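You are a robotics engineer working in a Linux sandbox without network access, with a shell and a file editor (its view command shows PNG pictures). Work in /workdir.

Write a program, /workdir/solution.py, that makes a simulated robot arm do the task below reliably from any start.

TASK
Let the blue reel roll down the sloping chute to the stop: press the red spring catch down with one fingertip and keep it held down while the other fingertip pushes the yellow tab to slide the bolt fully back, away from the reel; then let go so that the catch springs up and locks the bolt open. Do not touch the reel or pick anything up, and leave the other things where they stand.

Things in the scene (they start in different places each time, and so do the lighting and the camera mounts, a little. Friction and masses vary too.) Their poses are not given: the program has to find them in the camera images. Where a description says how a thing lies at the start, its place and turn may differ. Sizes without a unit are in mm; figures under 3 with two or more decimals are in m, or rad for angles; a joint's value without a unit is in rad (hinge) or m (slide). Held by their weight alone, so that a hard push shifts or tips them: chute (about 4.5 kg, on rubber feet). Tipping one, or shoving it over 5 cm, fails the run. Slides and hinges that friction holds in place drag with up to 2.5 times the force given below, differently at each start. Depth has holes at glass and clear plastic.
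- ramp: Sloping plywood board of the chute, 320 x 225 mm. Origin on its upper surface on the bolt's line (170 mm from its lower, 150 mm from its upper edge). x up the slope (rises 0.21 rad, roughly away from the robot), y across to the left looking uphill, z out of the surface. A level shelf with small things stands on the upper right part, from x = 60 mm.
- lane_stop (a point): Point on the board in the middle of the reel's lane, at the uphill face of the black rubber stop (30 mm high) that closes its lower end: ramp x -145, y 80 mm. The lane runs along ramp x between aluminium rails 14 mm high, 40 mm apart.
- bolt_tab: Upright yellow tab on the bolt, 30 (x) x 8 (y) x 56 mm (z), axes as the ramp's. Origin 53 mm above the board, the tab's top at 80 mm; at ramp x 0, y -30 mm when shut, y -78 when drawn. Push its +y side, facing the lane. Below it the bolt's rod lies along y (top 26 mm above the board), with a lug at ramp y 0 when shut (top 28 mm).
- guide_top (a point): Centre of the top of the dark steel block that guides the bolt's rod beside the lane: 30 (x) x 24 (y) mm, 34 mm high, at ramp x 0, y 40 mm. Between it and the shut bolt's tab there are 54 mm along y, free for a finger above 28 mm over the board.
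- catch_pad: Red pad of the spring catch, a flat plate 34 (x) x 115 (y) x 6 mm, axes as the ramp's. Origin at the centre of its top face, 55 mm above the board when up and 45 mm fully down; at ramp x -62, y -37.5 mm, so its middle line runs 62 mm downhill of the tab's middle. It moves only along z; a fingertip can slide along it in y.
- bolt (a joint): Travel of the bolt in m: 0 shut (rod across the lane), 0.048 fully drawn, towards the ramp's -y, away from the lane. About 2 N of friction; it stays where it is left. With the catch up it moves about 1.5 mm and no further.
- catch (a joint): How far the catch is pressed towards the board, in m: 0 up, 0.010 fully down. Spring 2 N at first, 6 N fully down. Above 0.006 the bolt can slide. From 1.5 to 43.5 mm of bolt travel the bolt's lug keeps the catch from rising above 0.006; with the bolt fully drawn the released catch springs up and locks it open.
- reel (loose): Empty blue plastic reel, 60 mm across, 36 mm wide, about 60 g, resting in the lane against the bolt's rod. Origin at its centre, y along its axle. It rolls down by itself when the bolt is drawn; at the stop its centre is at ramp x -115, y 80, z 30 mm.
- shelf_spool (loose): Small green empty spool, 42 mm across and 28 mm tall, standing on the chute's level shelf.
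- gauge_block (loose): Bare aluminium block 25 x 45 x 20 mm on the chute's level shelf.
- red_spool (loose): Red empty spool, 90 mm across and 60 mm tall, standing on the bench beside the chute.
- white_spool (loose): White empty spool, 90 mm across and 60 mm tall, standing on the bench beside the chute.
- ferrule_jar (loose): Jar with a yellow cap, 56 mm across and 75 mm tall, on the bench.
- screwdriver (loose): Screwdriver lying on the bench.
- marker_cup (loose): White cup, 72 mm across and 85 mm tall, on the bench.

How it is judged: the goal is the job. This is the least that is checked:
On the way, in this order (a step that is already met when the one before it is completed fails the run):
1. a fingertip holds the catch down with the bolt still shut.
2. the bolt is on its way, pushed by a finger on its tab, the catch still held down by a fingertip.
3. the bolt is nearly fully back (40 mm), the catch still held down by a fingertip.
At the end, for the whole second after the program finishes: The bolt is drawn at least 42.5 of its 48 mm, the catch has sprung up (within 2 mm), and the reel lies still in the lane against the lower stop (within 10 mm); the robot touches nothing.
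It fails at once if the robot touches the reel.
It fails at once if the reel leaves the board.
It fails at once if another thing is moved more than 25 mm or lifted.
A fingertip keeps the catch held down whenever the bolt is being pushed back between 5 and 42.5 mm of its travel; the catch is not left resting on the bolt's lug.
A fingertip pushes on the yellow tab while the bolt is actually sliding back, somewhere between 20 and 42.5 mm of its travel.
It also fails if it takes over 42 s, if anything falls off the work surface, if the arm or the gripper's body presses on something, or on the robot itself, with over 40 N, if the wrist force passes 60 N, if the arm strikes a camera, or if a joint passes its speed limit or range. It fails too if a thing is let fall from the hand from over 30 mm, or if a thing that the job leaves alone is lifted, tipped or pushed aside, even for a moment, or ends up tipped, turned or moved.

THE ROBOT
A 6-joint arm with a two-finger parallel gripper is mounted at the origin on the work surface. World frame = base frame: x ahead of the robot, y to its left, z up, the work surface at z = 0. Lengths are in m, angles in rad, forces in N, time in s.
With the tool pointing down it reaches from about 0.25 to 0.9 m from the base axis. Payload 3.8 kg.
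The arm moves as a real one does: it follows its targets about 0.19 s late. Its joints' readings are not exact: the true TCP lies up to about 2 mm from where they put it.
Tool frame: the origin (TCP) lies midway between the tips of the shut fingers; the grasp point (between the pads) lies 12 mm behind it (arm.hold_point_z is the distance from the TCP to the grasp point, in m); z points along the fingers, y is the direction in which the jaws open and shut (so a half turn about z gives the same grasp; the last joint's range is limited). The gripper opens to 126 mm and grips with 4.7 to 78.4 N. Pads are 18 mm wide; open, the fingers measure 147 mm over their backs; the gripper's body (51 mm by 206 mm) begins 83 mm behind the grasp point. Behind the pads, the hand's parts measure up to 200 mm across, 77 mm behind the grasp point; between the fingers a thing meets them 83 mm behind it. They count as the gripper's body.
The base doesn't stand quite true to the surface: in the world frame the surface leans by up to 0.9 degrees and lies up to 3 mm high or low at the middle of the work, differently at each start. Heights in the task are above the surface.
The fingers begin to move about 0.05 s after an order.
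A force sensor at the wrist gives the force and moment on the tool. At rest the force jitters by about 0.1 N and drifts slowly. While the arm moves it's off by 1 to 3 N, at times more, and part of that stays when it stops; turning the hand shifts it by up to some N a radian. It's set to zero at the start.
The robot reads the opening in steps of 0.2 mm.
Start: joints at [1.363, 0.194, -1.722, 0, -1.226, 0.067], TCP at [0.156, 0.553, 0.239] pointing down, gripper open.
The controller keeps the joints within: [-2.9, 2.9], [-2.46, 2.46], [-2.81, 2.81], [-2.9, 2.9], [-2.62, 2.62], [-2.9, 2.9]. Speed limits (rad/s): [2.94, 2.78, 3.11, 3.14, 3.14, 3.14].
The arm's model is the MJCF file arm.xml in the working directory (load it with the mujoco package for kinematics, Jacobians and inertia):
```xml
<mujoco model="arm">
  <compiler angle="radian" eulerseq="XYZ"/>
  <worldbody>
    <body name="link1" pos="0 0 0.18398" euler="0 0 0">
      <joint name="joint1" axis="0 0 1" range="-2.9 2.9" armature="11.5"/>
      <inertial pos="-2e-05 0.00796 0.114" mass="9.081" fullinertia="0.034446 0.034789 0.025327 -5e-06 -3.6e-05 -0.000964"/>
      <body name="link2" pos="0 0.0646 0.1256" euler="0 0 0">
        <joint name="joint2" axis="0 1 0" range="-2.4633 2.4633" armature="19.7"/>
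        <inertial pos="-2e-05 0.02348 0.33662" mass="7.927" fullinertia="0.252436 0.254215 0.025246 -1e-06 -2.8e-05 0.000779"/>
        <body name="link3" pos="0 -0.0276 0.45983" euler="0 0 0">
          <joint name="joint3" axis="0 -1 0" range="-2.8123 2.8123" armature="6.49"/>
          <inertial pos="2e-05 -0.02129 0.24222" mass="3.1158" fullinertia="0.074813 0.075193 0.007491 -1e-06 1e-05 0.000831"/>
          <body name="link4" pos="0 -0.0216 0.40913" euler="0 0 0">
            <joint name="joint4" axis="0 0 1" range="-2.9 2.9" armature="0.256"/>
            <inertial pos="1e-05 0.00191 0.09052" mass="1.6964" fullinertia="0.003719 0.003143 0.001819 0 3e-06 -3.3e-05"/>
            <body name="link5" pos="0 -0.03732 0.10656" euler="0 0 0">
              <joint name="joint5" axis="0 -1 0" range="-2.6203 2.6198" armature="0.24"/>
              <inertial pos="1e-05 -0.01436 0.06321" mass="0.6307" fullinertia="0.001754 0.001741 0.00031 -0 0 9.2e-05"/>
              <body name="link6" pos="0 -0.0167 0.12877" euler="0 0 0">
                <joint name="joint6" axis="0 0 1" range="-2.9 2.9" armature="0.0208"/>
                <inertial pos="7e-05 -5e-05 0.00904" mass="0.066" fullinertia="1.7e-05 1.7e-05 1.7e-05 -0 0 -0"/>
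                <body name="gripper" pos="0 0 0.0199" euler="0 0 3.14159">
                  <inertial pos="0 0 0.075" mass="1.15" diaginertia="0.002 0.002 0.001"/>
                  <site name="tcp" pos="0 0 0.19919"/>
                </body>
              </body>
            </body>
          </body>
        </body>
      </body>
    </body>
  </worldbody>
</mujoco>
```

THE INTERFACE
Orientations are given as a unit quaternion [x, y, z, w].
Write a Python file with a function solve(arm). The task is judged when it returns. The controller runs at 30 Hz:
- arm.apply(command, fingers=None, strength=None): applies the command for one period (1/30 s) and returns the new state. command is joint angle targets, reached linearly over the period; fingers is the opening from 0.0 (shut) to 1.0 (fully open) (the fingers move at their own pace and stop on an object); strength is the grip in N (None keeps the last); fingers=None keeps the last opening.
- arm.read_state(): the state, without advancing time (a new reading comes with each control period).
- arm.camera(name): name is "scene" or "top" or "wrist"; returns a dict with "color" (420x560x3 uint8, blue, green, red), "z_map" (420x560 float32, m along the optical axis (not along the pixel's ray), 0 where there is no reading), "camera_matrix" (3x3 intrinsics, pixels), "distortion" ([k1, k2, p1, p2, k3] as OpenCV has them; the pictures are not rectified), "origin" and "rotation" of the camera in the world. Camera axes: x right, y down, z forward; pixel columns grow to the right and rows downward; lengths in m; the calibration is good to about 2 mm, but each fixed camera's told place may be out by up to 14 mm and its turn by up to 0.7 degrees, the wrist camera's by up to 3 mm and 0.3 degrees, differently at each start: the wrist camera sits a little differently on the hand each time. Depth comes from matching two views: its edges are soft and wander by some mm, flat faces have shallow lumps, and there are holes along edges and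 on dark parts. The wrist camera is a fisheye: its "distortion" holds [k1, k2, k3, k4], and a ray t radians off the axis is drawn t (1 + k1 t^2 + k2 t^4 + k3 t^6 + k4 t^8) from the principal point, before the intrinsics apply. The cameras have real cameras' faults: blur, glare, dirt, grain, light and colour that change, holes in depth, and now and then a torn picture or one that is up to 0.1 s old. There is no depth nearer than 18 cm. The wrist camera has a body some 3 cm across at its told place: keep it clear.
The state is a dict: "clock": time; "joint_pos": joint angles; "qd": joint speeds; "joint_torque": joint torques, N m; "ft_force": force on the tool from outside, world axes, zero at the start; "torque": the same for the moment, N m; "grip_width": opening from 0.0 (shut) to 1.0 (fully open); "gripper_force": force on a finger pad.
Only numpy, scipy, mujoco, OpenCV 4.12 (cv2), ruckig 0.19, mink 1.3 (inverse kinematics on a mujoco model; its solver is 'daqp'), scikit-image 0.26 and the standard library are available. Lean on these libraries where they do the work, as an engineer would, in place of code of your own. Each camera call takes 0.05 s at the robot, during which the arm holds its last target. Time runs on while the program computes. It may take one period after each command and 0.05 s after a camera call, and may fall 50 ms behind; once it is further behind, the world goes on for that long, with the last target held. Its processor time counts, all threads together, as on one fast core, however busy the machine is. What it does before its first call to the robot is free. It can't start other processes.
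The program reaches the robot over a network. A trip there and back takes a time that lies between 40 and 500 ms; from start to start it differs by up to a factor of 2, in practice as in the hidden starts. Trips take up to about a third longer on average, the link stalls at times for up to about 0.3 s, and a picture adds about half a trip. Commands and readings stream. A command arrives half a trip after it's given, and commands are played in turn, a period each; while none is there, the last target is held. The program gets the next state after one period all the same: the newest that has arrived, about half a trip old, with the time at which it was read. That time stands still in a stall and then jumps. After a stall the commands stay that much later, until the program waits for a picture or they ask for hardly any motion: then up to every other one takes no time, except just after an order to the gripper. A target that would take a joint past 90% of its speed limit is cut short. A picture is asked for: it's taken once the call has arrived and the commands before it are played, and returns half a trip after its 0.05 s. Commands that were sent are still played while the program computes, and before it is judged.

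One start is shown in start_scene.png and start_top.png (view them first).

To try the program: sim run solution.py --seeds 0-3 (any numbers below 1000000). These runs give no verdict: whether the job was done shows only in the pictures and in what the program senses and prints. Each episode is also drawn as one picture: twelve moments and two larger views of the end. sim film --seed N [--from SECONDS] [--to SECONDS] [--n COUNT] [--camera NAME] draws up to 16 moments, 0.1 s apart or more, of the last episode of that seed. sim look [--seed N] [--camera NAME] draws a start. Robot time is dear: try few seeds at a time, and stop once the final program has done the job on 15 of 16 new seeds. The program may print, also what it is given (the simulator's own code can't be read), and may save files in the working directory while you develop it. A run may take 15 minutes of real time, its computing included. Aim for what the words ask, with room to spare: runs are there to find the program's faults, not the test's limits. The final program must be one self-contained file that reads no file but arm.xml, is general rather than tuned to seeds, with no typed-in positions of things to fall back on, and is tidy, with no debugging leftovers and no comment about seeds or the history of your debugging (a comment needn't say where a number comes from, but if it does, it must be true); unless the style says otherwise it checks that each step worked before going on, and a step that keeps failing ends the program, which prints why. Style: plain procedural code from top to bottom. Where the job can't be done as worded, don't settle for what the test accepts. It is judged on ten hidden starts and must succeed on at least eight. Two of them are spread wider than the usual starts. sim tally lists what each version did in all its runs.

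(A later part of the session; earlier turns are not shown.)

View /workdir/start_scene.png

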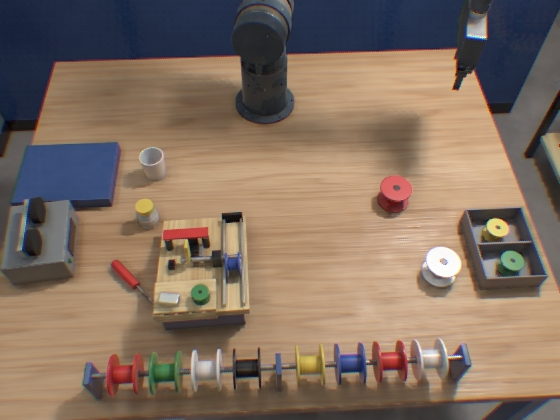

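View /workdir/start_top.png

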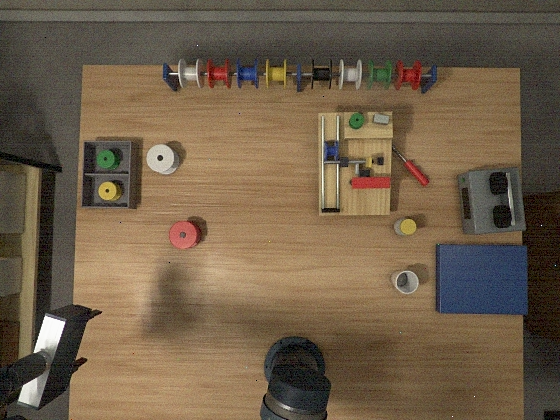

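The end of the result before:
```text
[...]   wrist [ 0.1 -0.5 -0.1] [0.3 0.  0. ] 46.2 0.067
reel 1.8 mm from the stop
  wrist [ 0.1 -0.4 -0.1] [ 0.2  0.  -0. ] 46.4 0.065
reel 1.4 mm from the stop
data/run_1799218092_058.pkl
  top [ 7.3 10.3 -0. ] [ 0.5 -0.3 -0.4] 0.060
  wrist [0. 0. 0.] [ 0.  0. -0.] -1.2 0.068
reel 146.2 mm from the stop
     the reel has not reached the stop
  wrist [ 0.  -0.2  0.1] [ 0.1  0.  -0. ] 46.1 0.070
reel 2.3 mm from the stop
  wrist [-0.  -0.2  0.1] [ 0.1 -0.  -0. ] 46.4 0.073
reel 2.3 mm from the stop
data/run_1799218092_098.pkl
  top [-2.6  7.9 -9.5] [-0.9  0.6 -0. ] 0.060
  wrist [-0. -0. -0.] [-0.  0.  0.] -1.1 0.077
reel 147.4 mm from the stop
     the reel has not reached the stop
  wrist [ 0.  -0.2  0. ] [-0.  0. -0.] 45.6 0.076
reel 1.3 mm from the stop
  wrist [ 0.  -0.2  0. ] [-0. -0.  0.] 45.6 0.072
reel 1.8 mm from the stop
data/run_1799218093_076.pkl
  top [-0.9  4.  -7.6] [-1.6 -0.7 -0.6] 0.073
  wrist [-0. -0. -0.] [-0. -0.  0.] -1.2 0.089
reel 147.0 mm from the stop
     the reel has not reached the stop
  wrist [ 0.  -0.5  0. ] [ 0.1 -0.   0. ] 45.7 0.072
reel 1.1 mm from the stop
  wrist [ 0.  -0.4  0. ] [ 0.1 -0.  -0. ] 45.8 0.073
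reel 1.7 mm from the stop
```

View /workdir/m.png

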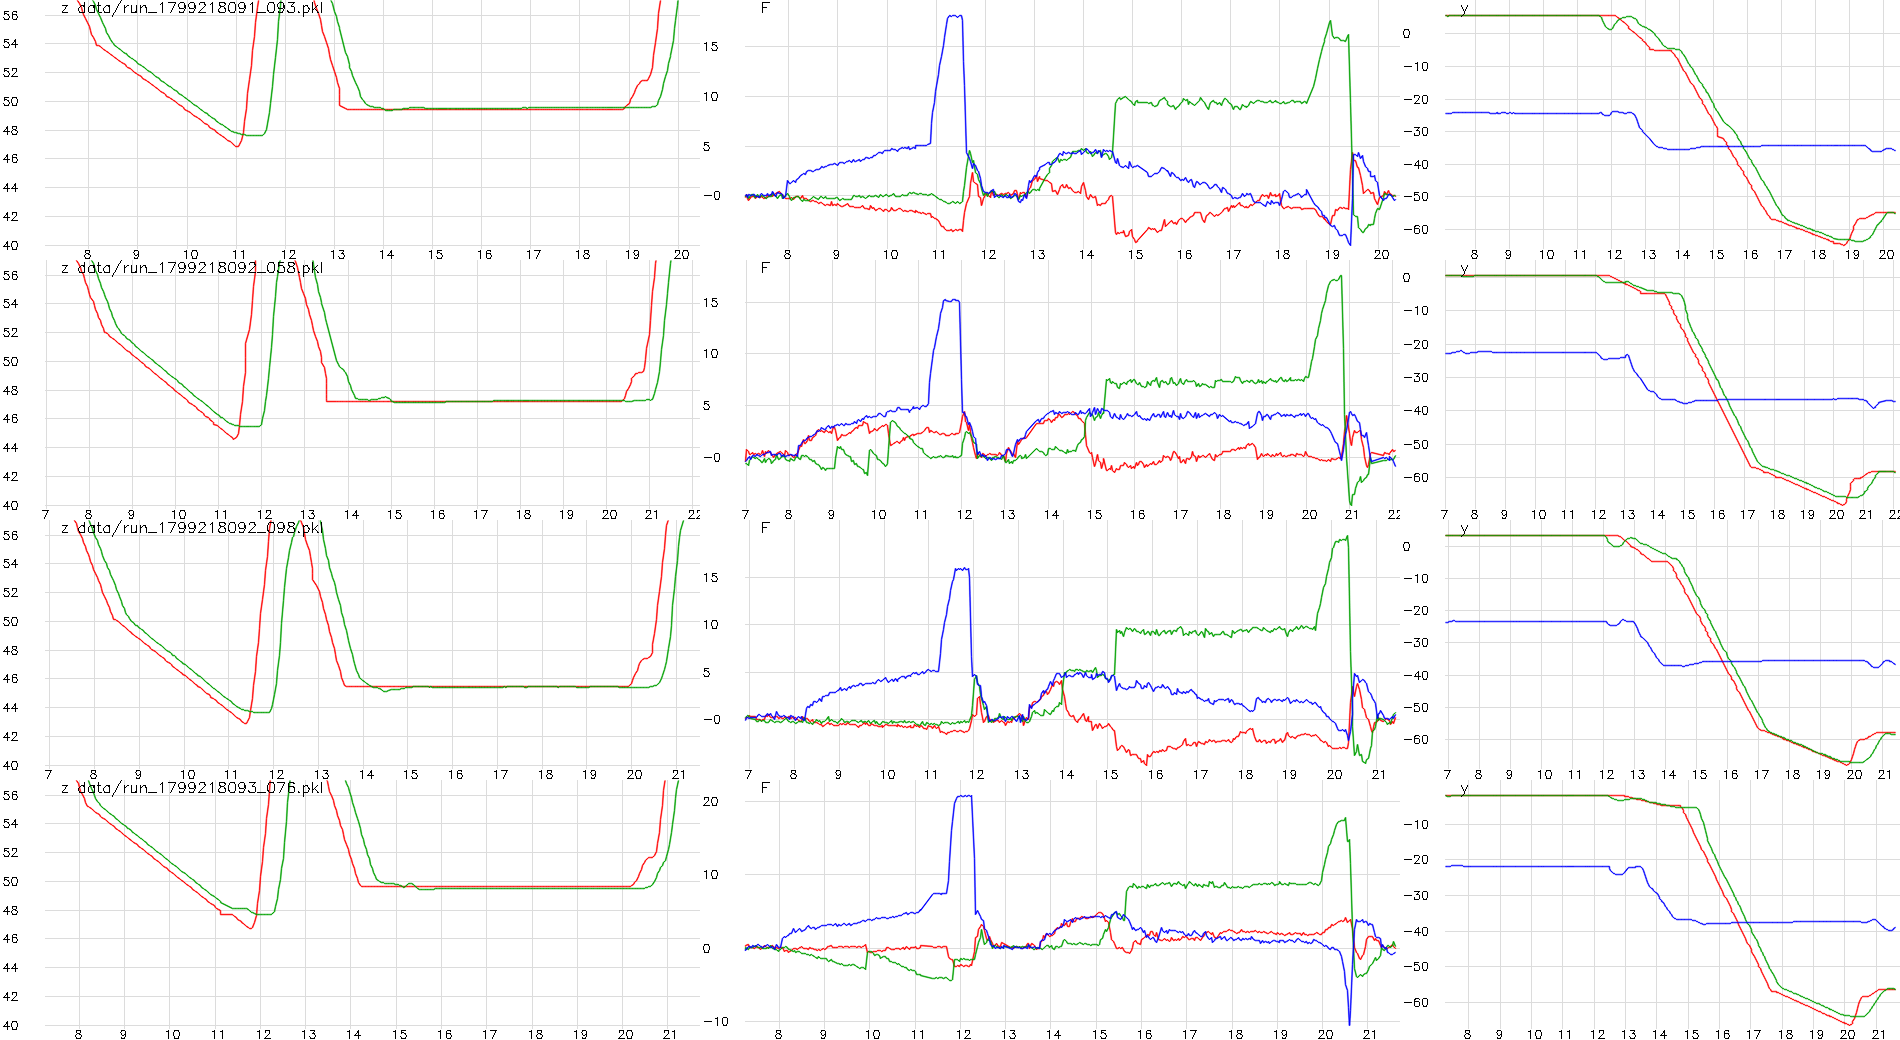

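```bash
cd /workdir; cat > a11.py <<'E'
from solution import *
import pickle,glob
for f in sorted(glob.glob('data/run*'))[-8:]:
    d=pickle.load(open(f,'rb'));r=d['r'];L=d['log']
    M=np.array([to_frame(r,tcp_in_world(s['joint_pos'])) for q,s in L]);F=np.array([s['ft_force']@r[:3,:3] for q,s in L])-d['fz']
    b=np.argmax((F[:,2]>8.5)&(M[:,2]<.06));k=np.arange(b-70,b-8);k=k[M[k,2]>M[b,2]+.0006];c=np.polyfit(M[k,2]-M[b,2],F[k,2],1)
    e=np.argmin(np.where(M[:,2]<.06,M[:,1],1));k=np.arange(e,e+40);k=k[(F[k,1]<-1)&(M[k,1]>M[e,1]+.001)&(M[k,2]<M[e,2]+.004)]
    print(f,'spring %.2f N/mm; after the slide, force minus first press at the same height: %.2f N (n=%d)'%(-c[0]/1e3,np.mean(F[k,2]-np.polyval(c,M[k,2]-M[b,2])),len(k)))
E
python3 a11.py; cat solution.py; awk 'length>100' solution.py
```

```text
data/run_1799217873_010.pkl spring 0.35 N/mm; after the slide, force minus first press at the same height: -0.07 N (n=9)
data/run_1799217873_033.pkl spring 0.41 N/mm; after the slide, force minus first press at the same height: -0.21 N (n=10)
data/run_1799217874_077.pkl spring 0.38 N/mm; after the slide, force minus first press at the same height: -0.09 N (n=12)
data/run_1799217875_109.pkl spring 0.34 N/mm; after the slide, force minus first press at the same height: -1.16 N (n=3)
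data/run_1799218091_093.pkl spring 0.46 N/mm; after the slide, force minus first press at the same height: -0.52 N (n=9)
data/run_1799218092_058.pkl spring 0.39 N/mm; after the slide, force minus first press at the same height: -0.46 N (n=9)
data/run_1799218092_098.pkl spring 0.38 N/mm; after the slide, force minus first press at the same height: -0.34 N (n=10)
data/run_1799218093_076.pkl spring 0.42 N/mm; after the slide, force minus first press at the same height: -0.20 N (n=11)
"""Release the reel: one fingertip holds the catch down while the other draws the bolt.

The hand stands square to the board with its jaws opening along the slope, so that one
fingertip is over the catch's pad and the other is in line with the bolt's tab. The cameras
give the chute's pose; the bottom of the catch and the end of the bolt are found by touch.
Positions are in metres in the ramp's frame unless they are named otherwise.
"""
from types import SimpleNamespace

import cv2
import mink
import mujoco
import numpy as np
import ruckig
from scipy.spatial.transform import Rotation

PERIOD = 1 / 30
X, Y, Z = np.eye(3)

# The chute.
SLOPE = 0.21
PAD_CENTRE = np.array([-0.062, -0.0375, 0.055])
PAD_SIZE = np.array([0.034, 0.115])
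CATCH_TRAVEL = 0.010
TAB_SHUT_Y, TAB_THICKNESS, TAB_TOP = -0.030, 0.008, 0.080
BOLT_TRAVEL, BOLT_OPEN = 0.048, 0.0425
LANE_Y, LANE_WIDTH = 0.080, 0.040
REEL_DIAMETER, REEL_AT_STOP_X = 0.060, -0.115

# The hand. Tool x, the wrist camera's side, points towards the lane.
HAND_AXES = np.column_stack([Y, X, -Z])
FULL_OPENING, WORK_OPENING, FINGER_WIDTH = 0.126, 0.060, 0.018
TAB_TO_FINGER = (TAB_THICKNESS + FINGER_WIDTH) / 2
HAND_X = PAD_CENTRE[0] / 2
CLEAR_Z = 0.140
VIEWPOINT = np.array([HAND_X, -0.055, CLEAR_Z])  # with open jaws, shows pad, tab and lane

# Motion and touch.
FAST, BRISK, SLIDE, PRESS = 0.15, 0.03, 0.018, 0.012  # m/s
FEEL_PAD, FEEL_BOTTOM, FEEL_STOP = 0.008, 0.0025, 0.004  # m/s
TAB_GAP = 0.011  # between finger and tab when the catch is down
SEARCH = 0.008  # a contact is sought this far either side of where it is expected
HOLD_LIFT = 0.0016  # the catch is held this far off its bottom stop, for the finger to slide
HEIGHT_SLACK = 0.002  # held this much higher, the catch would be about to block the bolt
PRESS_DROP = 0.013  # height of the slanted press, which starts clear of the pad
TOUCH_FORCE, HOLD_FORCE, BOTTOM_FORCE = 1.5, 2.0, 8.5  # N, on the catch
STOP_FORCE, JAM_FORCE = 4.0, 22.0  # N, along the bolt
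PICTURE_TRIES = 3
LAST_RETRY_TIME = 19.0  # s; a later attempt would not end in time

ARM = mink.Configuration(mujoco.MjModel.from_xml_path("arm.xml"))
TCP_TASK = mink.FrameTask("tcp", "site", position_cost=1.0, orientation_cost=0.3)


class StepFailed(Exception):
    """A step did not work; the message says why."""


# ---------------------------------------------------------------- geometry

def make_pose(axes, origin):
    pose = np.eye(4)
    pose[:3, :3], pose[:3, 3] = axes, origin
    return pose


def to_frame(pose, points):
    return (points - pose[:3, 3]) @ pose[:3, :3]


def tcp_in_world(joints):
    ARM.update(joints)
    return ARM.get_transform_frame_to_world("tcp", "site").translation()


def joints_for(ramp, point, guess):
    """Joint angles that put the TCP at a point of the ramp, the hand square to the board."""
    ARM.update(guess)
    TCP_TASK.set_target(mink.SE3.from_matrix(ramp @ make_pose(HAND_AXES, point)))
    for _ in range(60):
        if np.linalg.norm(TCP_TASK.compute_error(ARM)) < 1e-5:
            return ARM.q.copy()
        step = mink.solve_ik(ARM, [TCP_TASK], 1.0, "daqp", damping=1e-6)
        ARM.integrate_inplace(step, 0.4 / max(0.4, np.abs(step).max()))
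    raise StepFailed("the chute is out of reach")


def straight_path(start, end, speed, acceleration):
    """Jerk-limited samples from start to end, one for each control period."""
    count = len(start)
    request = ruckig.InputParameter(count)
    request.current_position, request.target_position = list(start), list(end)
    request.max_velocity = [speed] * count
    request.max_acceleration = [acceleration] * count
    request.max_jerk = [6 * acceleration] * count
    request.synchronization = ruckig.Synchronization.Phase
    path = ruckig.Trajectory(count)
    ruckig.Ruckig(count).calculate(request, path)
    times = np.append(np.arange(PERIOD, path.duration, PERIOD), path.duration)
    return [np.array(path.at_time(time)[0]) for time in times]


# ---------------------------------------------------------------- vision

def take_picture(arm, name):
    """A picture with each pixel's ray and point in the world (NaN without depth) and redness."""
    shot = arm.camera(name)
    rows, columns = shot["z_map"].shape
    pixels = np.dstack(np.meshgrid(np.arange(columns), np.arange(rows))).astype(float)
    undistort = cv2.fisheye.undistortPoints if name == "wrist" else cv2.undistortPoints
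    flat = undistort(pixels.reshape(-1, 1, 2), shot["camera_matrix"], shot["distortion"])
    rays = np.dstack([flat.reshape(rows, columns, 2), np.ones((rows, columns))])
    rays = rays @ Rotation.from_quat(shot["rotation"]).as_matrix().T
    depth = np.where(shot["z_map"] > 0, shot["z_map"], np.nan)
    blue, green, red = cv2.split(cv2.GaussianBlur(shot["color"].astype(np.float32), (3, 3), 0))
    # The constant plays down dark pixels: dark steel mirrors the pad's red.
    redness = (red - 2 * green + blue) / (red + green + blue + 150)
    redness = (redness - np.median(redness)) * (red > blue)
    return SimpleNamespace(origin=shot["origin"], rays=rays, redness=redness,
                           points=shot["origin"] + rays * depth[..., None])


def fit_plane(points, normal, tolerances):
    """The dominant plane among points, given roughly its normal: (point on it, normal)."""
    if len(points) < 300:
        raise StepFailed("too little depth to fit a surface")
    heights = points @ normal
    counts, edges = np.histogram(heights, np.arange(heights.min(), heights.max() + 0.02, 0.008))
    centre = normal * (edges[counts.argmax()] + 0.004)
    for tolerance in tolerances:
        inliers = points[np.abs((points - centre) @ normal) < tolerance]
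        centre = inliers.mean(axis=0)
        flattest = np.linalg.eigh(np.cov(inliers.T))[1][:, 0]
        normal = flattest * np.sign(flattest @ normal)
    return centre, normal


def pad_candidates(redness, points, tolerance):
    """Points and yaw of each red patch that has the pad's size, the best match first."""
    patches = []
    for threshold in (0.03, 0.05, 0.07, 0.10, 0.14, 0.18, 0.22):
        mask = (redness > threshold).astype(np.uint8)
        _, labels, stats, _ = cv2.connectedComponentsWithStats(mask, connectivity=4)
        for label in np.flatnonzero(stats[1:, cv2.CC_STAT_AREA] > 100) + 1:
            patch = points[labels == label]
            spreads, axes = np.linalg.eigh(np.cov(patch[:, :2].T))
            misfit = np.abs(np.sqrt(12 * np.abs(spreads)) - PAD_SIZE).max()
            if misfit < tolerance:
                patches.append((misfit, patch, np.arctan(axes[1, 0] / axes[0, 0])))
    if not patches:
        raise StepFailed("no red patch has the size of the catch's pad")
    return [entry[1:] for entry in sorted(patches, key=lambda entry: entry[0])]


def points_over_board(picture, ramp):
    """The picture's points over the part of the board that is clear of lane and shelf."""
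    points = to_frame(ramp, picture.points)
    x, y, _ = points.transpose(2, 0, 1)
    return points[(x > -0.16) & (x < 0.045) & (y > -0.095) & (y < 0.05)]


def locate_roughly(picture):
    """The ramp's pose from a fixed camera, going by the pad that stands high over the bench."""
    points = picture.points
    near = (np.hypot(points[..., 0], points[..., 1]) < 1.0) & (np.abs(points[..., 2]) < 0.06)
    bench, up = fit_plane(points[near][::10], Z, (0.02, 0.01, 0.006))
    raised = (points - bench) @ up > 0.09
    for patch, yaw in pad_candidates(picture.redness * raised, points, 0.015):
        axes = Rotation.from_euler("ZY", [yaw, -SLOPE]).as_matrix()
        ramp = make_pose(axes, patch.mean(axis=0) - axes @ PAD_CENTRE)
        heights = points_over_board(picture, ramp)[:, 2]
        if np.sum(np.abs(heights) < 0.015) > 0.5 * len(heights):
            return ramp
    raise StepFailed("no red patch has a sloping board under it")


def level_on_board(picture, ramp):
    """The ramp's pose, tilted and raised onto the board as this wrist picture shows it."""
    points = points_over_board(picture, ramp)[::3]
    board = points[np.abs(points[:, 2]) < 0.045]
    centre, normal = fit_plane(board, Z, (0.012, 0.006, 0.003, 0.002, 0.002))
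    tilt = Rotation.align_vectors([normal], [Z])[0].as_matrix()
    return ramp @ make_pose(tilt, normal * (centre @ normal))


def locate_closely(picture, ramp):
    """The ramp's pose from the wrist camera: the board's plane and the pad's outline."""
    ramp = level_on_board(picture, ramp)
    eye, rays = to_frame(ramp, picture.origin), picture.rays @ ramp[:3, :3]
    at_pad_height = eye + rays * (PAD_CENTRE[2] - eye[2]) / rays[..., 2:]
    near_pad = np.abs(to_frame(ramp, picture.points)[..., 2] - PAD_CENTRE[2]) < 0.010
    near_pad = cv2.dilate(near_pad.astype(np.uint8), np.ones((7, 7), np.uint8)) > 0
    patch, yaw = pad_candidates(picture.redness * near_pad, at_pad_height, 0.006)[0]
    axes = Rotation.from_euler("z", yaw).as_matrix()
    low, high = np.percentile(patch @ axes, [1, 99], axis=0)
    ramp = ramp @ make_pose(axes, axes @ ((low + high) / 2 - PAD_CENTRE))
    if abs(np.arcsin(ramp[2, 0]) - SLOPE) > 0.05 or abs(ramp[2, 1]) > 0.05:
        raise StepFailed("the board's slope looks wrong")
    return ramp


def read_latch(picture, ramp):
    """Travel of the bolt and of the catch, as a wrist picture shows them."""
    points = to_frame(level_on_board(picture, ramp), picture.points)
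    x, y, z = points.transpose(2, 0, 1)
    tab = (np.abs(x) < 0.012) & (y > -0.1) & (y < -0.01) & (np.abs(z - TAB_TOP) < 0.004)
    pad = (np.abs(points[..., :2] - PAD_CENTRE[:2]) < 0.4 * PAD_SIZE).all(axis=2)
    if tab.sum() < 40 or pad.sum() < 400:
        raise StepFailed("the tab and the pad are not both in sight")
    return TAB_SHUT_Y - np.median(y[tab]), PAD_CENTRE[2] - np.median(z[pad])


def survey(picture, ramp):
    """The ramp's pose and the bolt's travel, from one wrist picture."""
    ramp = locate_closely(picture, ramp)
    return ramp, read_latch(picture, ramp)[0]


def check_locked_open(picture, ramp):
    bolt, catch = read_latch(picture, ramp)
    print(f"bolt drawn {1000 * bolt:.1f} mm, catch down {1000 * catch:.1f} mm")
    if bolt < BOLT_OPEN or catch > 0.002:
        raise StepFailed("the bolt is not locked open")


def check_reel_at_stop(picture, ramp):
    x, y, z = to_frame(ramp, picture.points).transpose(2, 0, 1)
    in_lane = (np.abs(y - LANE_Y) < 0.6 * LANE_WIDTH) & (np.abs(x) < 0.15)
    reel_top = in_lane & (np.abs(z - REEL_DIAMETER) < 0.010)
    if reel_top.sum() < 40:
        raise StepFailed("the reel is not in sight in the lane")
    short = np.median(x[reel_top]) - REEL_AT_STOP_X
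    print(f"reel {1000 * short:.1f} mm from the stop")
    if abs(short) > 0.010:
        raise StepFailed("the reel has not reached the stop")


def look(robot, cameras, interpret, *arguments):
    """Interpret a picture; after a failure, take another one, from each camera in turn."""
    for name in cameras * PICTURE_TRIES:
        try:
            return interpret(take_picture(robot.arm, name), *arguments)
        except StepFailed as failure:
            reason = f"{name} camera: {failure}"
            wait(robot, 0.2)
    raise StepFailed(reason)


# ---------------------------------------------------------------- motion and touch

def send(robot, joints):
    """Command one period, and keep the readings in the ramp's frame."""
    robot.joints = joints
    state = robot.arm.apply(joints, fingers=robot.opening / FULL_OPENING)
    robot.stale = robot.stale + 1 if state["clock"] == robot.state["clock"] else 0
    robot.state = state
    robot.positions.append(to_frame(robot.ramp, tcp_in_world(state["joint_pos"])))
    robot.forces.append(state["ft_force"] @ robot.ramp[:3, :3])


def target(robot):
    return to_frame(robot.ramp, tcp_in_world(robot.joints))


def force(robot, samples=3):
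    return np.mean(robot.forces[-samples:], axis=0) - robot.force_zero


def wait(robot, seconds):
    for _ in range(round(seconds / PERIOD)):
        send(robot, robot.joints)


def settle(robot, tolerance):
    """Wait until hand and jaws have stayed at their targets; tolerance may be one per axis."""
    for _ in range(round(2.5 / PERIOD)):
        send(robot, robot.joints)
        jaws_there = abs(robot.state["grip_width"] * FULL_OPENING - robot.opening) < 0.002
        if jaws_there and (np.abs(robot.positions[-6:] - target(robot)) < tolerance).all():
            return
    raise StepFailed("the hand does not reach its target")


def move(robot, end, speed, until=None):
    """Move in a straight line. Returns True if `until` ended the move before its end."""
    for point in straight_path(target(robot), end, speed, 0.4):
        send(robot, joints_for(robot.ramp, point, robot.joints))
        if until is not None and until():
            return True
    return False


def feel_for(robot, what, direction, distance, speed, threshold):
    """Advance until the force against the motion passes the threshold; returns where it did."""
    start = target(robot)
    for point in straight_path(start, start + distance * direction, speed, 0.4):
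        send(robot, joints_for(robot.ramp, point, robot.joints))
        while robot.stale > 1:  # never advance blind while the link stalls
            send(robot, robot.joints)
        if -force(robot) @ direction > threshold:
            return robot.positions[-2]
    raise StepFailed(f"{what} was not felt where it should be")


# ---------------------------------------------------------------- the steps

def go_to_viewpoint(robot):
    robot.opening = FULL_OPENING
    move(robot, VIEWPOINT, FAST)
    settle(robot, 0.0015)


def press_stroke(robot, point):
    """A slanted stroke down that turns shoulder and elbow the way the slide from `point` will.

    Under load a joint that reverses sticks until its target is some mm ahead. After an
    upright press, one of these two joints would reverse as the slide begins, and that
    would drive the finger into the catch's bottom stop.
    """
    here = joints_for(robot.ramp, point, robot.joints)
    along_x, along_y, down, slide = (
        (joints_for(robot.ramp, point + step, here) - here)[1:3] / np.linalg.norm(step)
        for step in (0.01 * X, 0.01 * Y, -0.01 * Z, -(TAB_GAP + BOLT_TRAVEL) * Y))
    sense = np.sign(slide[0])
    outward = np.array([along_x[0], along_y[0]]) / np.hypot(along_x[0], along_y[0])
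    least_rate = 0.3  # rad for each m of height
    slant = np.max((least_rate - sense * down) / (outward @ [along_x, along_y]))
    return PRESS_DROP * np.append(sense * slant * outward, -1.0)


def find_catch_bottom(robot, x, y):
    """Come down at x, y and press the catch to its bottom stop. Returns the TCP's height there."""
    expected = PAD_CENTRE[2] - CATCH_TRAVEL
    robot.opening = WORK_OPENING
    move(robot, [x, y, CLEAR_Z], FAST)
    move(robot, [x, y, TAB_TOP + 0.015], FAST)
    settle(robot, 0.002)
    robot.force_zero = robot.force_zero + force(robot, 5)
    if move(robot, [x, y, PAD_CENTRE[2] + SEARCH], BRISK, lambda: force(robot)[2] > BOTTOM_FORCE):
        raise StepFailed("a finger met something above the catch")
    feel_for(robot, "the catch", -Z, 2 * SEARCH + 0.005, FEEL_PAD, TOUCH_FORCE)
    reach = target(robot)[2] - (expected - SEARCH)
    bottom = feel_for(robot, "the catch's bottom", -Z, reach, FEEL_BOTTOM, BOTTOM_FORCE)[2]
    if bottom > expected + SEARCH:
        raise StepFailed("the catch does not go down")
    return bottom


def press_catch(robot, bolt):
    """Hold the catch just off its bottom stop, with the other finger beside the tab."""
    y = TAB_SHUT_Y - bolt + TAB_TO_FINGER + TAB_GAP
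    stroke = press_stroke(robot, np.array([HAND_X, y, PAD_CENTRE[2]]))
    start_x, start_y = HAND_X - 0.6 * stroke[0], y - stroke[1]
    hold_z = find_catch_bottom(robot, start_x, start_y) + HOLD_LIFT
    move(robot, [start_x, start_y, hold_z + PRESS_DROP], BRISK)
    wait(robot, 0.3)
    move(robot, target(robot) + stroke, PRESS)
    settle(robot, [SEARCH, SEARCH, HEIGHT_SLACK / 2])
    holding = force(robot)[2]
    print(f"catch held down with {holding:.1f} N")
    if not HOLD_FORCE < holding < BOTTOM_FORCE:
        raise StepFailed("the finger does not feel the catch's spring")


def draw_bolt(robot):
    """Slide along the pad, pushing the tab, until the bolt's end stop is felt."""
    x, _, z = target(robot)
    drawn_y = TAB_SHUT_Y - BOLT_TRAVEL + TAB_TO_FINGER

    def in_trouble():
        return force(robot)[1] > JAM_FORCE or robot.positions[-1][2] > z + HEIGHT_SLACK

    if move(robot, [x, drawn_y + SEARCH, z], SLIDE, in_trouble):
        raise StepFailed("the bolt jammed or the finger rose off the catch")
    drag = force(robot, 15)[1]
    end = feel_for(robot, "the bolt's stop", -Y, 2 * SEARCH, FEEL_STOP, drag + STOP_FORCE)
    print(f"bolt drawn against {drag:.1f} N, stop felt {1000 * (drawn_y - end[1]):+.1f} mm on")


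def let_go(robot):
    """Back off the tab, let the catch rise gently and lift the hand clear."""
    move(robot, target(robot) + 0.008 * Y + 0.002 * Z, BRISK)
    move(robot, target(robot) + 0.002 * Y + CATCH_TRAVEL * Z, BRISK)
    x, y, _ = target(robot)
    move(robot, [x, y, CLEAR_Z], FAST)


def open_latch(robot):
    """One attempt at the latch. It starts and ends with the hand at VIEWPOINT."""
    robot.ramp, bolt = look(robot, ["wrist"], survey, robot.ramp)
    try:
        press_catch(robot, bolt)
        draw_bolt(robot)
    finally:
        let_go(robot)
        go_to_viewpoint(robot)
    look(robot, ["wrist"], check_locked_open, robot.ramp)


def release_reel(robot):
    robot.ramp = look(robot, ["top", "scene"], locate_roughly)
    over_chute = joints_for(robot.ramp, VIEWPOINT + 0.07 * Z, robot.joints)
    for joints in straight_path(robot.joints, over_chute, 1.3, 2.5):
        send(robot, joints)
    go_to_viewpoint(robot)

    for attempts_left in (2, 1, 0):
        try:
            open_latch(robot)
            break
        except StepFailed as failure:
            if not attempts_left or robot.state["clock"] > LAST_RETRY_TIME:
                raise
            print(f"trying again: {failure}")

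    look(robot, ["wrist"], check_reel_at_stop, robot.ramp)


def solve(arm):
    state = arm.read_state()
    robot = SimpleNamespace(arm=arm, state=state, stale=0, joints=state["joint_pos"],
                            opening=FULL_OPENING, ramp=np.eye(4), positions=[], forces=[],
                            force_zero=np.zeros(3))
    try:
        release_reel(robot)
        print("done: the bolt is locked open and the reel is at the stop")
    except StepFailed as failure:
        print(f"stopped: {failure}")
```

```bash
cd /workdir; python3 - <<'E'
s=open('solution.py').read()
s=s.replace("    start_x, start_y = HAND_X - 0.6","    # The stroke straddles HAND_X, to keep the fingers near the middles of pad and tab.\n    start_x, start_y = HAND_X - 0.6")
open('solution.py','w').write(s)
E
sim run solution.py --seeds 100-107 | grep -v drawn,
```

```text
seed 100: ran (23.72 s)
  peaks (forces smoothed over 0.04 s; joint_speed as a share of its limit): {'wrist_N': 17.71, 'joint_speed': 0.43}
  printed:
    catch held down with 4.5 N
    bolt drawn against 7.9 N, stop felt -1.3 mm on
    bolt drawn 45.7 mm, catch down 0.4 mm
    reel 1.6 mm from the stop
    done: the bolt is locked open and the reel is at the stop
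seed 101: ran (24.46 s)
  peaks (forces smoothed over 0.04 s; joint_speed as a share of its limit): {'wrist_N': 17.73, 'joint_speed': 0.41}
  printed:
    catch held down with 4.5 N
    bolt drawn against 8.3 N, stop felt -0.6 mm on
    bolt drawn 46.3 mm, catch down 0.3 mm
    reel 1.3 mm from the stop
    done: the bolt is locked open and the reel is at the stop
seed 102: ran (24.47 s)
  peaks (forces smoothed over 0.04 s; joint_speed as a share of its limit): {'wrist_N': 18.56, 'joint_speed': 0.41}
  printed:
    catch held down with 4.2 N
    bolt drawn against 8.3 N, stop felt +1.8 mm on
    bolt drawn 46.9 mm, catch down 0.0 mm
    reel 2.5 mm from the stop
    done: the bolt is locked open and the reel is at the stop
seed 103: ran (24.07 s)
  peaks (forces smoothed over 0.04 s; joint_speed as a share of its limit): {'wrist_N': 19.63, 'joint_speed': 0.41}
  printed:
    catch held down with 4.1 N
    bolt drawn against 7.5 N, stop felt -0.9 mm on
    bolt drawn 46.4 mm, catch down 0.2 mm
    reel 1.2 mm from the stop
    done: the bolt is locked open and the reel is at the stop
seed 104: ran (24.64 s)
  peaks (forces smoothed over 0.04 s; joint_speed as a share of its limit): {'wrist_N': 18.71, 'joint_speed': 0.44}
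  printed:
    catch held down with 4.7 N
    bolt drawn against 7.6 N, stop felt -0.6 mm on
    bolt drawn 46.6 mm, catch down 0.2 mm
    reel 2.1 mm from the stop
    done: the bolt is locked open and the reel is at the stop
seed 105: ran (24.98 s, 0.05 s of it while the program computed)
  peaks (forces smoothed over 0.04 s; joint_speed as a share of its limit): {'wrist_N': 16.75, 'joint_speed': 0.41}
  printed:
    catch held down with 4.3 N
    bolt drawn against 8.7 N, stop felt +1.6 mm on
    bolt drawn 46.4 mm, catch down 0.3 mm
    reel 1.9 mm from the stop
    done: the bolt is locked open and the reel is at the stop
seed 106: ran (25.93 s, 0.05 s of it while the program computed)
  peaks (forces smoothed over 0.04 s; joint_speed as a share of its limit): {'wrist_N': 18.97, 'joint_speed': 0.41}
  printed:
    catch held down with 4.9 N
    bolt drawn against 8.2 N, stop felt +0.5 mm on
    bolt drawn 46.5 mm, catch down 0.0 mm
    reel 2.4 mm from the stop
    done: the bolt is locked open and the reel is at the stop
seed 107: ran (25.34 s)
  peaks (forces smoothed over 0.04 s; joint_speed as a share of its limit): {'wrist_N': 19.77, 'joint_speed': 0.41}
  printed:
    catch held down with 4.6 N
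    bolt drawn against 7.9 N, stop felt +0.5 mm on
    bolt drawn 45.6 mm, catch down 0.4 mm
    reel 0.1 mm from the stop
    done: the bolt is locked open and the reel is at the stop
8 run
```

```bash
cd /workdir; sim run solution.py --seeds 108-115 | grep -v drawn,; sim tally; python3 -c "
import cv2,glob,numpy as np,os
I=[cv2.imread(max(glob.glob(f'pics/film_*_{s}.png'),key=os.path.getmtime)) for s in range(100,116)]
I=[np.hstack([cv2.resize(i[:225,:300],(300,225)),cv2.resize(i[450:675,900:],(300,225)),cv2.resize(i[675:,:600],(300,225))]) for i in I]
cv2.imwrite('m.png',np.vstack([np.hstack(I[k:k+2]) for k in range(0,16,2)]))"
```

View /workdir/m.png

```text
seed 108: ran (23.65 s)
  peaks (forces smoothed over 0.04 s; joint_speed as a share of its limit): {'wrist_N': 19.69, 'joint_speed': 0.41}
  printed:
    catch held down with 4.6 N
    bolt drawn against 8.2 N, stop felt -1.6 mm on
    bolt drawn 46.2 mm, catch down 0.1 mm
    reel 2.7 mm from the stop
    done: the bolt is locked open and the reel is at the stop
seed 109: ran (25.54 s, 0.05 s of it while the program computed)
  peaks (forces smoothed over 0.04 s; joint_speed as a share of its limit): {'wrist_N': 19.32, 'joint_speed': 0.41}
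  printed:
    catch held down with 4.7 N
    bolt drawn against 7.9 N, stop felt +1.2 mm on
    bolt drawn 45.8 mm, catch down 0.2 mm
    reel 1.4 mm from the stop
    done: the bolt is locked open and the reel is at the stop
seed 110: ran (24.52 s)
  peaks (forces smoothed over 0.04 s; joint_speed as a share of its limit): {'wrist_N': 20.45, 'joint_speed': 0.41}
  printed:
    catch held down with 3.9 N
    bolt drawn against 9.9 N, stop felt -0.6 mm on
    bolt drawn 46.8 mm, catch down 0.2 mm
    reel 3.4 mm from the stop
    done: the bolt is locked open and the reel is at the stop
seed 111: ran (25.37 s, 0.05 s of it while the program computed)
  peaks (forces smoothed over 0.04 s; joint_speed as a share of its limit): {'wrist_N': 22.46, 'joint_speed': 0.41}
  printed:
    catch held down with 4.3 N
    bolt drawn against 9.5 N, stop felt +0.1 mm on
    bolt drawn 46.4 mm, catch down 0.3 mm
    reel 1.7 mm from the stop
    done: the bolt is locked open and the reel is at the stop
seed 112: ran (24.98 s, 0.05 s of it while the program computed)
  peaks (forces smoothed over 0.04 s; joint_speed as a share of its limit): {'wrist_N': 18.02, 'joint_speed': 0.41}
  printed:
    catch held down with 4.8 N
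    bolt drawn against 7.4 N, stop felt +1.4 mm on
    bolt drawn 46.0 mm, catch down 0.4 mm
    reel 2.0 mm from the stop
    done: the bolt is locked open and the reel is at the stop
seed 113: ran (25.88 s)
  peaks (forces smoothed over 0.04 s; joint_speed as a share of its limit): {'wrist_N': 18.45, 'joint_speed': 0.41}
  printed:
    catch held down with 4.2 N
    bolt drawn against 8.2 N, stop felt +2.4 mm on
    bolt drawn 45.4 mm, catch down 0.2 mm
    reel 0.2 mm from the stop
    done: the bolt is locked open and the reel is at the stop
seed 114: ran (23.57 s)
  peaks (forces smoothed over 0.04 s; joint_speed as a share of its limit): {'wrist_N': 17.15, 'joint_speed': 0.41}
  printed:
    catch held down with 4.3 N
    bolt drawn against 7.3 N, stop felt -0.3 mm on
    bolt drawn 46.0 mm, catch down 0.2 mm
    reel 1.5 mm from the stop
    done: the bolt is locked open and the reel is at the stop
seed 115: ran (25.22 s)
  peaks (forces smoothed over 0.04 s; joint_speed as a share of its limit): {'wrist_N': 18.1, 'joint_speed': 0.41}
  printed:
    catch held down with 4.2 N
    bolt drawn against 7.0 N, stop felt +2.7 mm on
    bolt drawn 46.8 mm, catch down 0.3 mm
    reel 2.7 mm from the stop
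    done: the bolt is locked open and the reel is at the stop
8 run
version 1, dump.py: 3 runs, on seeds 0-2; peak wrist force 0 N, highest fall 0 mm, largest shift of a thing to be left alone 0 mm
version 2, d2.py: 3 runs, on seeds 3-5; peak wrist force 2 N, highest fall 0 mm, largest shift of a thing to be left alone 0 mm
version 3, dev.py: 3 runs, on seeds 3-5; peak wrist force 43 N, highest fall 0 mm, largest shift of a thing to be left alone 3 mm
version 4, dev.py: 3 runs, on seeds 3-5; peak wrist force 17 N, highest fall 0 mm, largest shift of a thing to be left alone 0 mm
version 5, dev.py: 3 runs, on seeds 3-5; peak wrist force 20 N, highest fall 1 mm, largest shift of a thing to be left alone 1 mm
version 6, dev.py: 4 runs, on seeds 1-4; peak wrist force 20 N, highest fall 1 mm, largest shift of a thing to be left alone 0 mm
version 7, dev.py: 4 runs, on seeds 10-13; peak wrist force 21 N, highest fall 1 mm, largest shift of a thing to be left alone 0 mm
version 8, solution.py as it stands: 16 runs, on seeds 100-115; peak wrist force 22 N, highest fall 1 mm, largest shift of a thing to be left alone 0 mm
```

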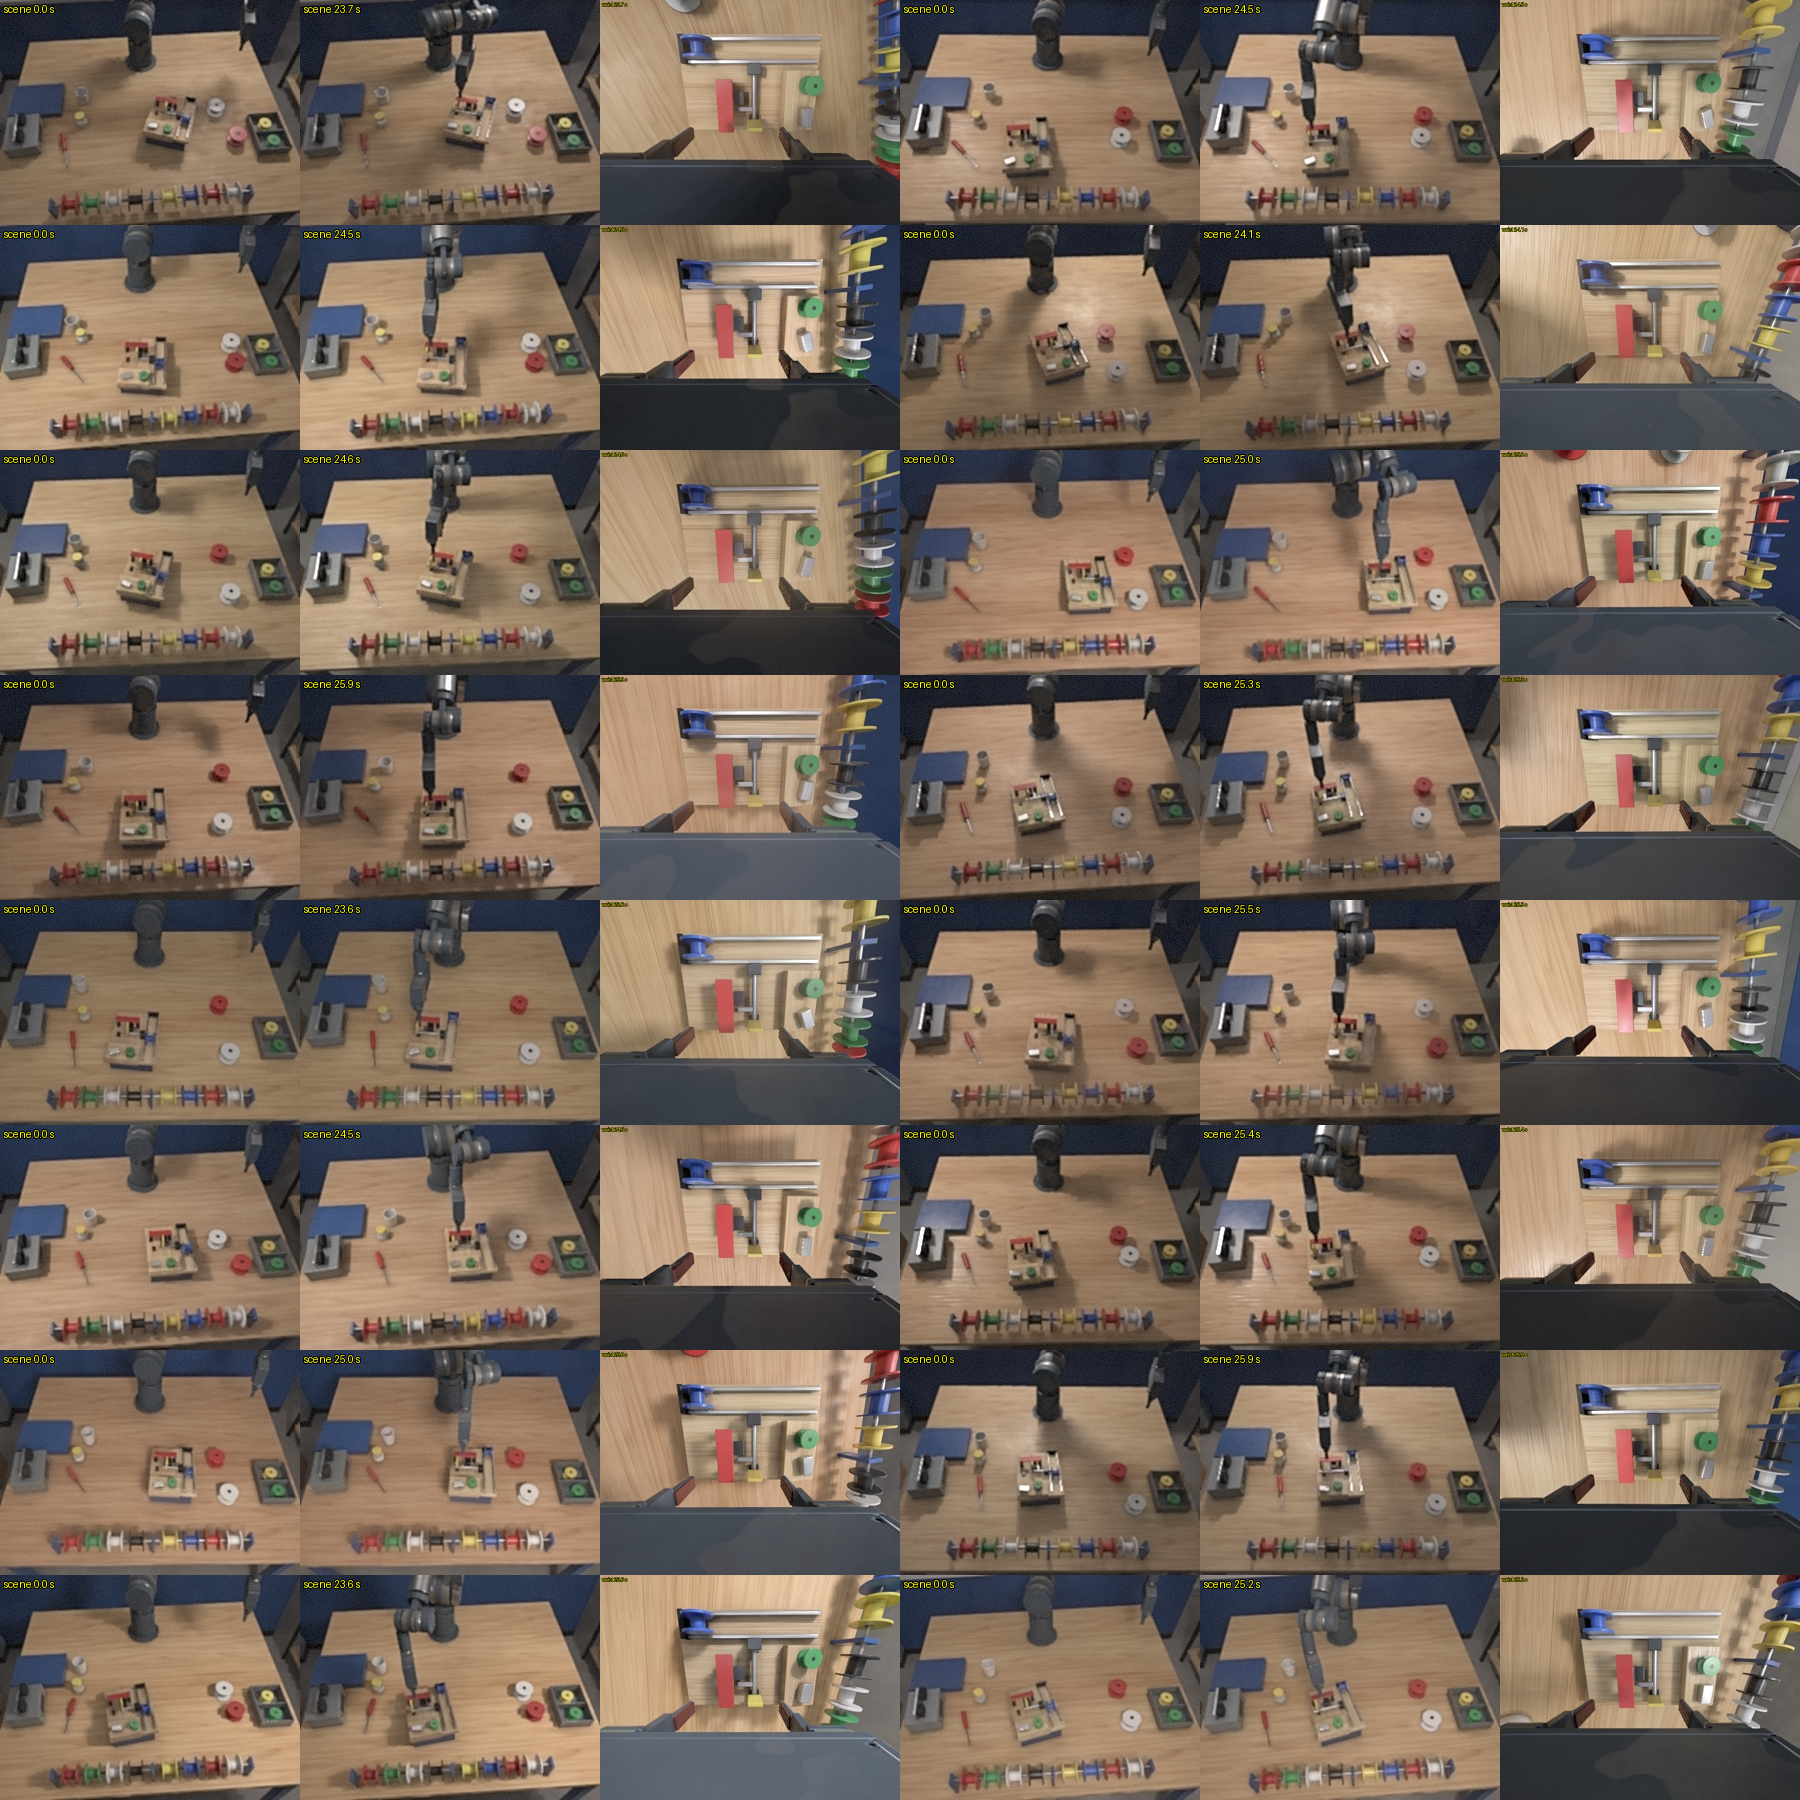

